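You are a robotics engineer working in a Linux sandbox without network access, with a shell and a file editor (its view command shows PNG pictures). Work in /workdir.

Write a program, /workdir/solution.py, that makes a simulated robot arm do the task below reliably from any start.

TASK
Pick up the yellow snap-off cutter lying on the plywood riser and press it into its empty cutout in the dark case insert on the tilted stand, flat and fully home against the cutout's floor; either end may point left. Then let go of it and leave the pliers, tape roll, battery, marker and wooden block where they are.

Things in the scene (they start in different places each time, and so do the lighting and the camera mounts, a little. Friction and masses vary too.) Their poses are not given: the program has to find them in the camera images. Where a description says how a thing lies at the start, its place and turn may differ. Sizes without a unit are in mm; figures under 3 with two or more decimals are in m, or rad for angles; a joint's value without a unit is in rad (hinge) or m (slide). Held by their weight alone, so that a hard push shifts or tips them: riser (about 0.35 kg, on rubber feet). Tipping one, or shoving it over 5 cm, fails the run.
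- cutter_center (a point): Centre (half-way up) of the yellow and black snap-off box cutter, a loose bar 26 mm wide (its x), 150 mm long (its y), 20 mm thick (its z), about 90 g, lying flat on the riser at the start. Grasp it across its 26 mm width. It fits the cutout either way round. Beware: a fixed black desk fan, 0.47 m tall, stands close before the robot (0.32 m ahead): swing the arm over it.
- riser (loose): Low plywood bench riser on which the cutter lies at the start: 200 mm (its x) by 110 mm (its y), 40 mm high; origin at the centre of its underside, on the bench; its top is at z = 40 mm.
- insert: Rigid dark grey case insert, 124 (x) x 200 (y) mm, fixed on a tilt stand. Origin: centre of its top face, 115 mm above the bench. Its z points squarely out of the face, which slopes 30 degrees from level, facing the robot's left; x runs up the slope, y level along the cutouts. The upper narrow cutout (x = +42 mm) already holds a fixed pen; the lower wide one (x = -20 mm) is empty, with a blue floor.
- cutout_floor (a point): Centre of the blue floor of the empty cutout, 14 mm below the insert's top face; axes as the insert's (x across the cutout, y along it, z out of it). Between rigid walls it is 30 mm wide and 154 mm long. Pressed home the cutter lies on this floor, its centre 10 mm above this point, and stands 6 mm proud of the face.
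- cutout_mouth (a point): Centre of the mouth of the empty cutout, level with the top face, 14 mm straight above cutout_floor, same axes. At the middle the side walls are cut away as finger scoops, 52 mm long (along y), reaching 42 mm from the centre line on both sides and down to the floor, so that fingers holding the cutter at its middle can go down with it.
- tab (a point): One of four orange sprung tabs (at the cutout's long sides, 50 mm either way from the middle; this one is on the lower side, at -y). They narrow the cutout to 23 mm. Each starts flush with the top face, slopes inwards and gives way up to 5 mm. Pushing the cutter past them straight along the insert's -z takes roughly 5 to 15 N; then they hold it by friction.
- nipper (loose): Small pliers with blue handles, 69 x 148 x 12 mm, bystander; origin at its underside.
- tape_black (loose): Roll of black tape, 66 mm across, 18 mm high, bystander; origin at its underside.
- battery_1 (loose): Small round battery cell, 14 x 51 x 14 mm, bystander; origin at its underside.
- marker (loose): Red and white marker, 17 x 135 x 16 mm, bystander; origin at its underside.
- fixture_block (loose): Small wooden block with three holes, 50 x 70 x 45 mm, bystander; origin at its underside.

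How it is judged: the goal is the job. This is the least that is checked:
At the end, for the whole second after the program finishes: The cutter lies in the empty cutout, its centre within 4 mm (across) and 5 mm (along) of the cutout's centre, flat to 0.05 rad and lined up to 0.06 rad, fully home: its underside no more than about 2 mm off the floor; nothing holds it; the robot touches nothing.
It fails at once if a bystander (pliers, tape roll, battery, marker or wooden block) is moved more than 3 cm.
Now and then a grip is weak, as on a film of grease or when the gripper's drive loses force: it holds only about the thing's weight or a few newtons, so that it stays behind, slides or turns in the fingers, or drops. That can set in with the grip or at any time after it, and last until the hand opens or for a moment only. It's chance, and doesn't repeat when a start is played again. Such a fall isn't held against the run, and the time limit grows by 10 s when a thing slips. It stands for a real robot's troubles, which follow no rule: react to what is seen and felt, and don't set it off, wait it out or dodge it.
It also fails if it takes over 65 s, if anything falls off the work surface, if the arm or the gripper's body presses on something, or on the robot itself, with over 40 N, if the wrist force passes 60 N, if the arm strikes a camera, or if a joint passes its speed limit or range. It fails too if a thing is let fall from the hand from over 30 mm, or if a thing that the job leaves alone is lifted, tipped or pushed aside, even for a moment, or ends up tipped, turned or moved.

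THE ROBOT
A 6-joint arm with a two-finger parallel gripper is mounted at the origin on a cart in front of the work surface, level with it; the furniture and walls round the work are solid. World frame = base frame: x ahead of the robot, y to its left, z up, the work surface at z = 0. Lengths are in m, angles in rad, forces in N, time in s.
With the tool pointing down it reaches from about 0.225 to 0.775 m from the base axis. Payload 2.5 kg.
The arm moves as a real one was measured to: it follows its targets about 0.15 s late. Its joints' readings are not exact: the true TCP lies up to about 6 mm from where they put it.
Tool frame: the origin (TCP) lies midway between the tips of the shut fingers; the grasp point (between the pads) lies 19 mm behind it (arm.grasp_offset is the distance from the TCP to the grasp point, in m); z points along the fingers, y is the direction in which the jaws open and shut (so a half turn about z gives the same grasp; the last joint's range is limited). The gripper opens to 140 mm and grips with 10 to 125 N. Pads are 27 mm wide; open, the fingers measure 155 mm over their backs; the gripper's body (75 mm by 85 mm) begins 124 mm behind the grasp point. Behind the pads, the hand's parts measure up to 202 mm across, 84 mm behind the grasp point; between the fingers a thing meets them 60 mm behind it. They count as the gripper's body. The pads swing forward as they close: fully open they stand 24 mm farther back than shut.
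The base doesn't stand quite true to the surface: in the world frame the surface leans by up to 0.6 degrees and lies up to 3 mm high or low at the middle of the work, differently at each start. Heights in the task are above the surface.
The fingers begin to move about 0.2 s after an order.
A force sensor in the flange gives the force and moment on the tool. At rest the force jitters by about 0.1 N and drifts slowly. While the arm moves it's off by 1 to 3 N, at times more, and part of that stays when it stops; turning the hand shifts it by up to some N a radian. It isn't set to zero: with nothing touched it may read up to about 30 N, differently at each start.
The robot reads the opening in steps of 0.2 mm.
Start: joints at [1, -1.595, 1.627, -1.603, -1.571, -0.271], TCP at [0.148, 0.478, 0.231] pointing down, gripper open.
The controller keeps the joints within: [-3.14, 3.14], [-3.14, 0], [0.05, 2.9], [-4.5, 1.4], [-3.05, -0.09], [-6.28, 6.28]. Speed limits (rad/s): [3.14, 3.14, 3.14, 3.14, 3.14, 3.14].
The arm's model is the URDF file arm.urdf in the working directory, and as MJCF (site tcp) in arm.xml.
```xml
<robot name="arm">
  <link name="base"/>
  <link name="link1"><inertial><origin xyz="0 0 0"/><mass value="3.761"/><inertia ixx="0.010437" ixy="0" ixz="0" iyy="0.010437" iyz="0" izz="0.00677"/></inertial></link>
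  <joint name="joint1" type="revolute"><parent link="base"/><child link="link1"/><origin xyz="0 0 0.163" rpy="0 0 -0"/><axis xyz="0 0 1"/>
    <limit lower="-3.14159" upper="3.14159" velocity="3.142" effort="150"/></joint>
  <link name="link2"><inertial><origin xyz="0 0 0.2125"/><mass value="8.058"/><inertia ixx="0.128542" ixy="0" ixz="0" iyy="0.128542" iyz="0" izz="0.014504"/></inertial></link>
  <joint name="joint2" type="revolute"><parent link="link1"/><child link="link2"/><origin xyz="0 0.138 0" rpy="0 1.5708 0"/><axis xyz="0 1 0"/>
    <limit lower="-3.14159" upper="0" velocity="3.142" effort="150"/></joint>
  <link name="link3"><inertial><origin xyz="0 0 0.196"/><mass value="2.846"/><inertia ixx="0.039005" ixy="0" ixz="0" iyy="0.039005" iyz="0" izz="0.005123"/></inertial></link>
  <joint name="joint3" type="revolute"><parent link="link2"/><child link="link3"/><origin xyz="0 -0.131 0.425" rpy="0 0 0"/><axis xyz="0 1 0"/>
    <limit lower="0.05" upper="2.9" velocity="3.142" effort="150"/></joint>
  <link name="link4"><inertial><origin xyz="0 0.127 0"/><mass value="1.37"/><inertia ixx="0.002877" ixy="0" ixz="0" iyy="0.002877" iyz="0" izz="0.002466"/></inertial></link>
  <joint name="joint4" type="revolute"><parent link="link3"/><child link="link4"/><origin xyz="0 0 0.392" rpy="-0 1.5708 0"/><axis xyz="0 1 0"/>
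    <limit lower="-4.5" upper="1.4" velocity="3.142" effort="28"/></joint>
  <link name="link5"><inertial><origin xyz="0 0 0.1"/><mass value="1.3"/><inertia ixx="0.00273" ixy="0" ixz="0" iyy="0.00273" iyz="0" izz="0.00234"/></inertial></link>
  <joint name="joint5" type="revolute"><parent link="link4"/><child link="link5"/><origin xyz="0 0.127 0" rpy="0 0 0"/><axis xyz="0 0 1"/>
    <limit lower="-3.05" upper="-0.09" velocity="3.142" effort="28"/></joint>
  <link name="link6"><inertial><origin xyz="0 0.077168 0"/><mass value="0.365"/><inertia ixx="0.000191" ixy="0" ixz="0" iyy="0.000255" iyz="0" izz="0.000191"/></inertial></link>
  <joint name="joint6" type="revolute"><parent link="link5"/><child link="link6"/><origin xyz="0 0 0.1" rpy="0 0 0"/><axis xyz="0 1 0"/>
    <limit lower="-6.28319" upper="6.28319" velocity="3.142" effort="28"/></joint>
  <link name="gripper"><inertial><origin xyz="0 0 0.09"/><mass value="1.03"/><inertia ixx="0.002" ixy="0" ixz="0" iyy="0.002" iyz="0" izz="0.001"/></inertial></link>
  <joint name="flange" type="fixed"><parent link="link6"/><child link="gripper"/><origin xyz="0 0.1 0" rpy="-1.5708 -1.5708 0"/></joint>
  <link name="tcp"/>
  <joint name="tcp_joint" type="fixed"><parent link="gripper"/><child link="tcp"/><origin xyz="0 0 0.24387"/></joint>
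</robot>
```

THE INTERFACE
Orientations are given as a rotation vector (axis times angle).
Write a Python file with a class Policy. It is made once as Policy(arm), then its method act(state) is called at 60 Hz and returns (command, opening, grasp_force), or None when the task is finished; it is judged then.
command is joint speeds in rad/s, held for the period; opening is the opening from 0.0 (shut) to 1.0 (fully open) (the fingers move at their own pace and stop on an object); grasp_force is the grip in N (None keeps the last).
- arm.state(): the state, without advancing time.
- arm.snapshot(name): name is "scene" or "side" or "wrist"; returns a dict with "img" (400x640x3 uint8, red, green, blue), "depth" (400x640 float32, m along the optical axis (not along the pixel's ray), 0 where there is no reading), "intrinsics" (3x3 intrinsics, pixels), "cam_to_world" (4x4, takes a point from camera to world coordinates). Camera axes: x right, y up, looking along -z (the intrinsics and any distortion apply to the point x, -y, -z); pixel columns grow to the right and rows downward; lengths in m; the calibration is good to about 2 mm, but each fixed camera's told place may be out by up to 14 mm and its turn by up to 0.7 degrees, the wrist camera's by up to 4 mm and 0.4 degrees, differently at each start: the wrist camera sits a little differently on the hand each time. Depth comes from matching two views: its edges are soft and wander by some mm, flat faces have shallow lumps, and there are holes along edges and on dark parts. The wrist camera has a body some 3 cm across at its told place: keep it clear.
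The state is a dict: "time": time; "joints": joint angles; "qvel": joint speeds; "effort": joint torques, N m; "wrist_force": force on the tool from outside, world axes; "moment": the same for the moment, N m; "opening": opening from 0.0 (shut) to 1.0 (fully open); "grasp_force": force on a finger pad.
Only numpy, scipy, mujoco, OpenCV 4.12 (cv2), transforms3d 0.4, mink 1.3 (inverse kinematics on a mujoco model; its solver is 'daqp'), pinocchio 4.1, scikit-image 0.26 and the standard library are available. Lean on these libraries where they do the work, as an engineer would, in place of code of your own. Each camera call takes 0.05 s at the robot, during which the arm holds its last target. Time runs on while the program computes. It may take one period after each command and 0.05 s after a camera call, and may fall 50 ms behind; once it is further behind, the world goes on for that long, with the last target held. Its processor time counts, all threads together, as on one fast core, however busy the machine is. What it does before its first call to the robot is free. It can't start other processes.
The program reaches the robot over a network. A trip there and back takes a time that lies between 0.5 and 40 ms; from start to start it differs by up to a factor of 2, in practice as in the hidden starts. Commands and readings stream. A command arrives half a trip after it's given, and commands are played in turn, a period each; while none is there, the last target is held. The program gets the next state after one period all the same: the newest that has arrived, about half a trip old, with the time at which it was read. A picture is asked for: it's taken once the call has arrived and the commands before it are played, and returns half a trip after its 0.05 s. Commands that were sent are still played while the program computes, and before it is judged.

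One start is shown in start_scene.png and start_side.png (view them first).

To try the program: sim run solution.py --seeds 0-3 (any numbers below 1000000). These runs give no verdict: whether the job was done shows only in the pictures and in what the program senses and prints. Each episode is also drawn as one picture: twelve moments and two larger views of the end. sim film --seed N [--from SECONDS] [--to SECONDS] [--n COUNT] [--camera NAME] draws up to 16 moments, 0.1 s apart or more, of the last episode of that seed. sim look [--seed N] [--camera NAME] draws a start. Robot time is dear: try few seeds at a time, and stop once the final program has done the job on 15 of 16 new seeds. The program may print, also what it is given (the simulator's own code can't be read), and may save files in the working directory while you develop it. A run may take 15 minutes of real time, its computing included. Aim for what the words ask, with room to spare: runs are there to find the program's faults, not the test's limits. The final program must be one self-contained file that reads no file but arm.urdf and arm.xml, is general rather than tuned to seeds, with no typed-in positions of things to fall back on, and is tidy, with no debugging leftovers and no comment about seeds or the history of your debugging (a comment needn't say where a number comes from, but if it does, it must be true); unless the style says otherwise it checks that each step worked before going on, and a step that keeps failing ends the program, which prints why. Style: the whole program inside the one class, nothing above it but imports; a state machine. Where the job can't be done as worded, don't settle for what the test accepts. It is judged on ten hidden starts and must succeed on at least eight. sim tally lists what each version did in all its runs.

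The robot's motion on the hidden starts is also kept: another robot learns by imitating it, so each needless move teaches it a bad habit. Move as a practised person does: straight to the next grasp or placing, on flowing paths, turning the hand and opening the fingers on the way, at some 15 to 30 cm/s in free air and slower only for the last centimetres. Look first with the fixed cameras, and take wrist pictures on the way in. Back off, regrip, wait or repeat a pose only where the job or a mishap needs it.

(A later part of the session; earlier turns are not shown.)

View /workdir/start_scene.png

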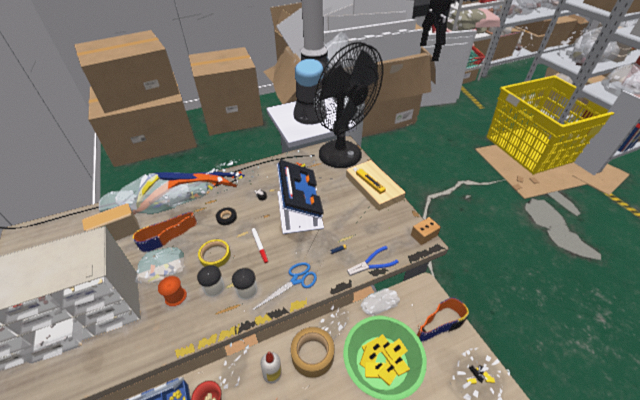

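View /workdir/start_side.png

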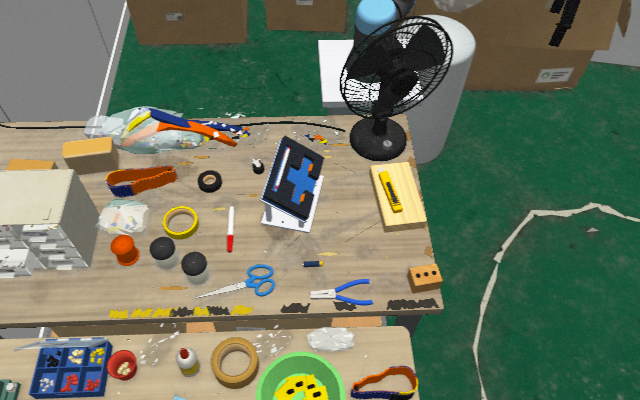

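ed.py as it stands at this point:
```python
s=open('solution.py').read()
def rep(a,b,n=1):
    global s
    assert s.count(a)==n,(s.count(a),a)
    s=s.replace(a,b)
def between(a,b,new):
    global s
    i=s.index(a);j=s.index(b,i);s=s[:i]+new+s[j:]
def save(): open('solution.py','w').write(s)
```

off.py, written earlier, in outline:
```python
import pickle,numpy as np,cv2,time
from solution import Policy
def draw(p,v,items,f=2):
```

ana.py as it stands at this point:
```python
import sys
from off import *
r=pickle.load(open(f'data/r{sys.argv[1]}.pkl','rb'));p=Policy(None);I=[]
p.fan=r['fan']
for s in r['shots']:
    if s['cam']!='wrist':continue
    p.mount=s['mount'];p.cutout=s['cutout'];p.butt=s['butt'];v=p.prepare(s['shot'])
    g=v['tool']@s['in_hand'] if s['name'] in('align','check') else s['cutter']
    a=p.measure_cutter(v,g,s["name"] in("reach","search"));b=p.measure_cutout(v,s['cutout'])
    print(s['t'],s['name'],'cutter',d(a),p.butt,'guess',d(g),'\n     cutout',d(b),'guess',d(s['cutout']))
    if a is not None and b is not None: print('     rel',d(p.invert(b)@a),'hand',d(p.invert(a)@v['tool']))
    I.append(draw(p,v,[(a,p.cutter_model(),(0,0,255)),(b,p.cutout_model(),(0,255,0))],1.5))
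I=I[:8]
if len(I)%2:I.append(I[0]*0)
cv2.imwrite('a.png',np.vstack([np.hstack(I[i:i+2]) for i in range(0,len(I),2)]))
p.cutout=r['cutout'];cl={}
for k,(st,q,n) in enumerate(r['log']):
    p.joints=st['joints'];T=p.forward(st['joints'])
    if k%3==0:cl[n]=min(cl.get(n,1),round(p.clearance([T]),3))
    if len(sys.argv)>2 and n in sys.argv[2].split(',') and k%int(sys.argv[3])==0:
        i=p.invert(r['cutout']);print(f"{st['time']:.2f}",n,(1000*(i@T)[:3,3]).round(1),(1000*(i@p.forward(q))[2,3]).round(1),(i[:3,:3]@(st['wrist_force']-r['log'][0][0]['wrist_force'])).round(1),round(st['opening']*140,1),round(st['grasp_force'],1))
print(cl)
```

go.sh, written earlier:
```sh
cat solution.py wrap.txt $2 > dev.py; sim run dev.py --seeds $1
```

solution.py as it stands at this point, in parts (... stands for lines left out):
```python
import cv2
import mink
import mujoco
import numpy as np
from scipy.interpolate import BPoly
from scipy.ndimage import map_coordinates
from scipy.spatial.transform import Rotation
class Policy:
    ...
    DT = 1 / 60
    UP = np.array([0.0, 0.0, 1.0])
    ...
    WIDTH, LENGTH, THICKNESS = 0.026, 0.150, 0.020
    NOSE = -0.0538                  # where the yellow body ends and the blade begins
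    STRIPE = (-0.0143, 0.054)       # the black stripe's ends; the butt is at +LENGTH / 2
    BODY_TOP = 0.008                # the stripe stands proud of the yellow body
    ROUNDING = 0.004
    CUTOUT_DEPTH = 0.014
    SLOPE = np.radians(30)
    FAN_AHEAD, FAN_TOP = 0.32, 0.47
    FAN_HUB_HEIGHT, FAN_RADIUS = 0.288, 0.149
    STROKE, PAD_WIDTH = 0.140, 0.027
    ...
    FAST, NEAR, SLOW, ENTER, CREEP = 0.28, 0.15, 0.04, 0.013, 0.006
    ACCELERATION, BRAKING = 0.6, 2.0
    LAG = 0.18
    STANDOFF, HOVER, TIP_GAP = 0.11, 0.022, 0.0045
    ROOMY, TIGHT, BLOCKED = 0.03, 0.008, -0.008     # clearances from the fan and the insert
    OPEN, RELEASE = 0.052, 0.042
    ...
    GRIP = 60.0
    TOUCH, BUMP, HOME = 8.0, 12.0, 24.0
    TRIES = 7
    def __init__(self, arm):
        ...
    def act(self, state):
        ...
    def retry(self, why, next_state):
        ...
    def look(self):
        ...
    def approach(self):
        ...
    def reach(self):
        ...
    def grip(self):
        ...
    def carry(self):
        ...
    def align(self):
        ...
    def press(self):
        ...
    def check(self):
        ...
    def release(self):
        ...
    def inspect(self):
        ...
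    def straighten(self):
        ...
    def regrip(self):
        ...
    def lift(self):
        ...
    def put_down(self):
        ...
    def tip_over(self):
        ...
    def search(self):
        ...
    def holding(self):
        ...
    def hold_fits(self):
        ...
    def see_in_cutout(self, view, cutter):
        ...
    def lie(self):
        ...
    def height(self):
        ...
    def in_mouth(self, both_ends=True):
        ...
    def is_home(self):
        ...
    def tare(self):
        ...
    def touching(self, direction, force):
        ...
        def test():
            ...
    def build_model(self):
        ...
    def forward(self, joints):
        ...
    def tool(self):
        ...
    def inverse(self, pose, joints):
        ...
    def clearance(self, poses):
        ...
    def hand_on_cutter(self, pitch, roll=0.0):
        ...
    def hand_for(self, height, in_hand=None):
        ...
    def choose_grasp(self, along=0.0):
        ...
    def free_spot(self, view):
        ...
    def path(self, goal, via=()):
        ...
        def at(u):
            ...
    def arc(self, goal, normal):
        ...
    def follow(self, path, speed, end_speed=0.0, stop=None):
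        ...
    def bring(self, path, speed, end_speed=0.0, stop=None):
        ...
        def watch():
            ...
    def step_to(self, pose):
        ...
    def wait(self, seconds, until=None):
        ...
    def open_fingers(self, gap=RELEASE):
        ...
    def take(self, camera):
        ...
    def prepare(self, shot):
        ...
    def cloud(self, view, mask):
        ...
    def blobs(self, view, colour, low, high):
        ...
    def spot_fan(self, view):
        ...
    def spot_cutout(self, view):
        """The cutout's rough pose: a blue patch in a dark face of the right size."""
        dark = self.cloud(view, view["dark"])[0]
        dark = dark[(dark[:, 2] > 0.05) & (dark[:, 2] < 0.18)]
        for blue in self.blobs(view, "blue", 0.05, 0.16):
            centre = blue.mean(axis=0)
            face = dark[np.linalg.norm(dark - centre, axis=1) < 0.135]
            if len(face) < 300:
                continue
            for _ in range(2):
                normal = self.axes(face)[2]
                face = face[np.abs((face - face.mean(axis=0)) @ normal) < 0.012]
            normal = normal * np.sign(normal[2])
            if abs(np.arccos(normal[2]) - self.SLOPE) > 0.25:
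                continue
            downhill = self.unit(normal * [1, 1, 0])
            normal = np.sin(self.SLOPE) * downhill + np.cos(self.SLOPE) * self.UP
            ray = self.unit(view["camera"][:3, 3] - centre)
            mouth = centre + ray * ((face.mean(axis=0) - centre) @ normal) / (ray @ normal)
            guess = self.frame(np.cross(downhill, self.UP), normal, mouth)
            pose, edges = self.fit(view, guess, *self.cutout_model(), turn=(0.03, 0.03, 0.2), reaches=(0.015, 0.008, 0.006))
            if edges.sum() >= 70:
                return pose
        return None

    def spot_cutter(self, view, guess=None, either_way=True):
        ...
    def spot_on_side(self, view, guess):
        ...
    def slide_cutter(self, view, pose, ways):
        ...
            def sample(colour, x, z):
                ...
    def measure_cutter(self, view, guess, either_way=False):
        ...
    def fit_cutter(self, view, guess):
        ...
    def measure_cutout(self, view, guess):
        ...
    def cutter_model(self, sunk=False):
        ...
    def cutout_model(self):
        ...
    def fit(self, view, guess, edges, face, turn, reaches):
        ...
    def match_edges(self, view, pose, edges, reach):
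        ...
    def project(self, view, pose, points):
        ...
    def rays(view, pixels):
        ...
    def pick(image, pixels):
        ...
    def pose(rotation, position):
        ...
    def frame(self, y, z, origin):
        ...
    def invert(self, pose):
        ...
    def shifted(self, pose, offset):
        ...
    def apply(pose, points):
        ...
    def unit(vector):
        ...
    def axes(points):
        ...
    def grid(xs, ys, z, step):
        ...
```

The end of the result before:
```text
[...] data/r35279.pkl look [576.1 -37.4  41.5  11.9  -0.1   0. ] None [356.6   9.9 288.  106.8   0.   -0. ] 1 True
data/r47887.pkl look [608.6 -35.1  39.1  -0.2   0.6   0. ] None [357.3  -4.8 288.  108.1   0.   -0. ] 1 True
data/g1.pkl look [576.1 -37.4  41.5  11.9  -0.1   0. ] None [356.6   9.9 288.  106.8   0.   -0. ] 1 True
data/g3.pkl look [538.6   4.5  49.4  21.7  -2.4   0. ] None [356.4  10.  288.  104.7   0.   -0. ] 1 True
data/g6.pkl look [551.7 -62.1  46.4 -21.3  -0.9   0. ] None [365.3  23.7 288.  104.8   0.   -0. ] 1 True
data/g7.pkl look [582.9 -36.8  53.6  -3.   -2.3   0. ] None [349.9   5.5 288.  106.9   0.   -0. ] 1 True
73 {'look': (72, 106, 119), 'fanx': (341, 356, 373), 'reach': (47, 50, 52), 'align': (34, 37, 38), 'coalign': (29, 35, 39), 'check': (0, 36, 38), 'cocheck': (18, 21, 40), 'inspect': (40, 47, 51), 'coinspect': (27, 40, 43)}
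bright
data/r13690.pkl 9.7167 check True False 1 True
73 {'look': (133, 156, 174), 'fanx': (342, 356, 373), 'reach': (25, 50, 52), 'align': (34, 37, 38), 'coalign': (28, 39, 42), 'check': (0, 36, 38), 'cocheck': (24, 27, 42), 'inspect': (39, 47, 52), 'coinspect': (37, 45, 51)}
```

```bash
cd /workdir; python - <<'E'
from ed import *
rep("if edges.sum() >= 70:","if edges.sum(axis=0).min() >= 15:")
save()
s=open('wrap.txt').read()
s=s.replace("            L=s.lie();","            if s.in_hand is None: s.in_hand=np.eye(4)\n            L=s.lie();").replace("butt=s.butt)","butt=s.butt,up=s.stripe_up)")
open('wrap.txt','w').write(s)
E
python regress.py 0 .65
sed -i "s/FAULT={.*/FAULT={'13690':('carry',1.0,28),'93302':('carry',1.15,28),'44369':('carry',0.75,28)}/; s/if r is None or s.over/if r is None or s.over or s.tag not in s.FAULT/" inj.txt
sh go.sh 10,11,5,16,17 inj.txt | grep -v -e printed
```

```text
data/r13690.pkl 9.7167 check True False 1 True
73 {'look': (58, 77, 119), 'fanx': (341, 356, 373), 'reach': (47, 50, 52), 'align': (34, 37, 38), 'coalign': (29, 35, 39), 'check': (0, 36, 38), 'cocheck': (18, 21, 40), 'inspect': (40, 47, 51), 'coinspect': (27, 40, 43)}
seed 10: ran (11.23 s)
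  peaks (forces smoothed over 0.04 s; joint_speed as a share of its limit): {'wrist_N': 28.75, 'joint_speed': 0.27}
    tag 27294
      0.00 approach;  3.37 reach;  4.75 grip;  5.08 carry;  6.27 align;  7.37 press;  8.60 check;  8.70 release;  9.70 inspect;Done: the cutter is home.
      9.88 end;
    fan [0.353 0.    0.288] lie mm [-0.4  0.1] h 0.3 roll/pitch/yaw [ 0.  -0.3 -0.1] hand [-14.   1.] minGrip 60
seed 11: ran (11.23 s)
  peaks (forces smoothed over 0.04 s; joint_speed as a share of its limit): {'wrist_N': 33.28, 'joint_speed': 0.2}
    tag 57479
      0.00 approach;  3.20 reach;  4.58 grip;  4.92 carry;  6.40 align;  7.45 press;  8.60 check;  8.70 release;  9.70 inspect;Done: the cutter is home.
      9.88 end;
    fan [ 0.355 -0.007  0.288] lie mm [-0.5  0.4] h -0.1 roll/pitch/yaw [-1.6  0.3 -0.3] hand [-17.   1.] minGrip 60
seed 5: ran (30.94 s)
  peaks (forces smoothed over 0.04 s; joint_speed as a share of its limit): {'wrist_N': 31.51, 'joint_speed': 0.32}
    tag 13690
      0.00 approach;  3.45 reach;  4.80 grip;  5.13 carry;6.5 s: the cutter has shifted in the fingers.
      6.50 put_down;  6.88 search;  8.75 reach;  10.15 grip;  10.48 put_down;  13.18 tip_over;  14.65 search;  16.50 reach;  17.84 grip;  18.18 put_down;  19.98 tip_over;  21.44 search;  22.84 reach;  24.21 grip;  24.51 carry;  25.88 align;  26.98 press;  28.31 check;  28.41 release;  29.41 inspect;Done: the cutter is home.
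      29.59 end;
    fan [ 0.357 -0.007  0.288] lie mm [-0.3  0.6] h 0.2 roll/pitch/yaw [ 0.1 -0.5 -0.1] hand [-17.   0.] minGrip 0
seed 16: ran (23.34 s)
  peaks (forces smoothed over 0.04 s; joint_speed as a share of its limit): {'wrist_N': 30.71, 'joint_speed': 0.25}
    tag 44369
      0.00 approach;  3.33 reach;  4.65 grip;  5.00 carry;6.4 s: the cutter has shifted in the fingers.
      6.40 put_down;  6.47 search;  8.28 reach;  9.65 grip;  9.95 put_down;  13.22 search;  15.10 reach;  16.44 grip;  16.74 carry;  18.12 align;  19.21 press;  20.69 check;  20.81 release;  21.81 inspect;Done: the cutter is home.
      21.99 end;
    fan [0.358 0.    0.288] lie mm [-0.4  0.7] h 0.2 roll/pitch/yaw [-0.4 -0.2 -0.2] hand [-17.   1.] minGrip 0
seed 17: ran (31.46 s)
  peaks (forces smoothed over 0.04 s; joint_speed as a share of its limit): {'wrist_N': 29.82, 'joint_speed': 0.22}
    tag 93302
      0.00 approach;  3.48 reach;  4.80 grip;  5.13 carry;6.6 s: the cutter has shifted in the fingers.
      6.60 put_down;  7.02 search;  8.63 reach;  10.02 grip;  10.35 put_down;  13.50 tip_over;  14.97 search;  16.63 reach;  17.98 grip;  18.32 put_down;  20.12 tip_over;  21.58 search;  23.09 reach;  24.43 grip;  24.73 carry;  26.23 align;  27.34 press;  28.82 check;  28.93 release;  29.93 inspect;Done: the cutter is home.
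      30.11 end;
    fan [ 0.362 -0.005  0.288] lie mm [-0.7  0.1] h 0.2 roll/pitch/yaw [-0.5  0.1 -0.1] hand [-11.   1.] minGrip 0
seed 5 drawn, picture: /workdir/pics/film_37_5.png
seed 10 drawn, picture: /workdir/pics/film_37_10.png
seed 11 drawn, picture: /workdir/pics/film_37_11.png
seed 16 drawn, picture: /workdir/pics/film_37_16.png
seed 17 drawn, picture: /workdir/pics/film_37_17.png
5 run
```

```bash
cd /workdir; python - <<'E'
from off import *
I=[]
for f in('13690','93302'):
    r=pickle.load(open(f'data/r{f}.pkl','rb'))
    S=[s for s in r['shots'] if s['name']=='reach'][1:]+[s for s in r['shots'] if s['name']=='inspect']
    I.append(np.hstack([cv2.resize(s['shot']['img'][:260,200:400,::-1],None,fx=2.4,fy=2.4) for s in S]))
    print([d(s['cutter']) for s in S])
    p=Policy(None);rest=[s for s in r['shots'] if s['name']=='align'][0]['cutter']
    for k,(st,q,n) in enumerate(r['log']):
        if n=='tip_over' and k%8==0: print(round(st['time'],2),((p.invert(rest)@p.forward(st['joints']))[:3,3]*1e3).round(1),st['wrist_force'].round(1),round(st['opening']*140,1))
cv2.imwrite('b.png',np.vstack(I))
E
for t in 57479 27294 13690 93302 44369; do python ana.py $t | tail -1; done
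```

View /workdir/b.png

```text
[array([ 603.5, -170.1,   18.8,    1.8,   -0.1,    0. ]), array([500.9, -72.8,  58.1, -26.5,  -0.2,   0. ]), array([493.1, -91. ,  49.2, -20.6,  -0.4,   0. ]), array([ 592.5, -257.1,  101.5,   -9.4,    0.3,   30. ])]
13.23 [-9.8 40.3  8.2] [ 2.3 -9.2 14.7] 16.4
13.37 [-9.8 40.3  8.5] [  6.  -10.7   2.9] 16.4
13.5 [-9.8 40.2  8.4] [  7.4 -11.3  -2.6] 42.8
13.63 [-9.4 40.2  8.5] [  7.4 -11.   -3.1] 51.9
13.77 [-6.2 40.2  9.7] [  7.9 -10.4  -2.8] 51.9
13.9 [-1.5 40.2 11.5] [  7.9 -10.1  -2.5] 51.9
14.03 [ 3.4 40.2 13.4] [  7.4 -10.6  -2.9] 51.9
14.17 [ 7.6 40.2 15.8] [ 6.8 -9.7 -2.9] 51.9
14.3 [12.  40.2 18.6] [  8.2 -10.1  -3.7] 51.9
14.43 [16.8 40.2 20.7] [  8.  -10.4  -3.1] 51.9
14.57 [21.9 40.2 22.2] [ 7.5 -9.9 -2.8] 51.9
20.01 [-10.    0.3   8.9] [  9.1 -12.2  11. ] 16.2
20.14 [-10.    0.2   9.1] [  8.6 -11.8   1.6] 16.2
20.27 [-10.    0.2   9.2] [  8.5 -11.7  -2.8] 38.4
20.41 [-9.8  0.2  9.3] [  8.4 -11.5  -3.3] 51.9
20.54 [-6.9  0.2 10.4] [  9.1 -11.4  -2.9] 51.9
20.68 [-2.3  0.2 12.1] [  8.1 -12.1  -3.8] 51.9
20.81 [ 2.6  0.2 14. ] [  7.2 -11.5  -4.1] 51.9
20.94 [ 6.9  0.2 16.3] [  9.2 -11.3  -3.1] 51.9
21.07 [11.2  0.2 19.1] [  9.2 -11.8  -3.7] 51.9
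21.21 [16.   0.2 21.3] [  9.1 -11.5  -2.7] 51.9
21.34 [21.1  0.2 22.9] [ 9.4 -9.9 -1.2] 51.9
[array([ 594.7, -316.1,  113. ,   -7.5,    0.2,   30.2]), array([575. , -98.2,  63.4, -24.6,   0.5,   0. ]), array([555.7, -84.8,  55.9, -28. ,   0.1,   0. ]), array([ 570.3, -320.3,  106.2,   -7.7,    0.6,   29.7])]
13.5 [-10.    0.3   7.1] [12.9 -1.  -0.5] 15.6
13.63 [-10.    0.4   6.6] [12.  -1.2  0.7] 15.6
13.77 [-10.    0.3   7. ] [11.9 -0.8 -3.6] 29.5
13.9 [-10.    0.3   7.1] [11.9 -1.  -4. ] 51.9
14.03 [-7.9  0.2  7.9] [12.3 -0.8 -4.2] 51.9
14.17 [-3.5  0.2  9.5] [12.6 -0.5 -3.9] 51.9
14.3 [ 1.4  0.3 11.4] [12.6  0.2 -3.8] 51.9
14.43 [ 5.8  0.2 13.5] [12.2 -0.6 -3.6] 51.9
14.57 [10.   0.2 16.3] [12.4 -1.1 -3.9] 51.9
14.7 [14.7  0.3 18.7] [12.7  0.1 -3.9] 51.9
14.83 [19.7  0.3 20.4] [12.5 -0.  -3.9] 51.9
20.13 [9.9 0.1 4.8] [7.5 0.5 8.3] 16.0
20.27 [9.9 0.1 4.8] [ 9.3 -0.1  2.9] 16.0
20.4 [9.9 0.1 4.8] [11.7 -0.8 -3. ] 34.2
20.53 [9.8 0.1 4.9] [11.9 -1.3 -3.1] 51.9
20.67 [7.3 0.1 5.8] [12.2 -0.7 -3.5] 51.9
20.8 [2.8 0.1 7.5] [11.9 -1.  -2.6] 51.9
20.93 [-2.1  0.1  9.4] [12.4 -1.3 -3.5] 51.9
21.07 [-6.4  0.1 11.5] [13.3 -1.4 -3.7] 51.9
21.2 [-10.7   0.1  14.4] [11.8 -2.3 -3.2] 51.9
21.33 [-15.4   0.1  16.7] [12.4 -2.1 -2.6] 51.9
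21.47 [-20.5   0.1  18.4] [12.5 -1.4 -3.8] 51.9
{'approach': 0.07, 'reach': 0.012, 'grip': 0.009, 'carry': 0.009, 'align': 0.016, 'press': 0.01, 'check': 0.01, 'release': 0.01, 'inspect': 0.039}
{'approach': 0.064, 'reach': 0.038, 'grip': 0.034, 'carry': 0.034, 'align': 0.036, 'press': 0.032, 'check': 0.032, 'release': 0.032, 'inspect': 0.052}
{'approach': 0.045, 'reach': 0.018, 'grip': 0.012, 'carry': 0.028, 'put_down': 0.012, 'search': 0.035, 'tip_over': 0.017, 'align': 0.032, 'press': 0.029, 'check': 0.029, 'release': 0.029, 'inspect': 0.043}
{'approach': 0.036, 'reach': 0.033, 'grip': 0.03, 'carry': 0.03, 'put_down': 0.031, 'search': 0.035, 'tip_over': 0.033, 'align': 0.046, 'press': 0.043, 'check': 0.043, 'release': 0.043, 'inspect': 0.059, 'end': 0.06}
{'approach': 0.064, 'reach': 0.008, 'grip': 0.004, 'carry': 0.023, 'put_down': 0.004, 'search': 0.008, 'align': 0.027, 'press': 0.022, 'check': 0.022, 'release': 0.022, 'inspect': 0.047}
```

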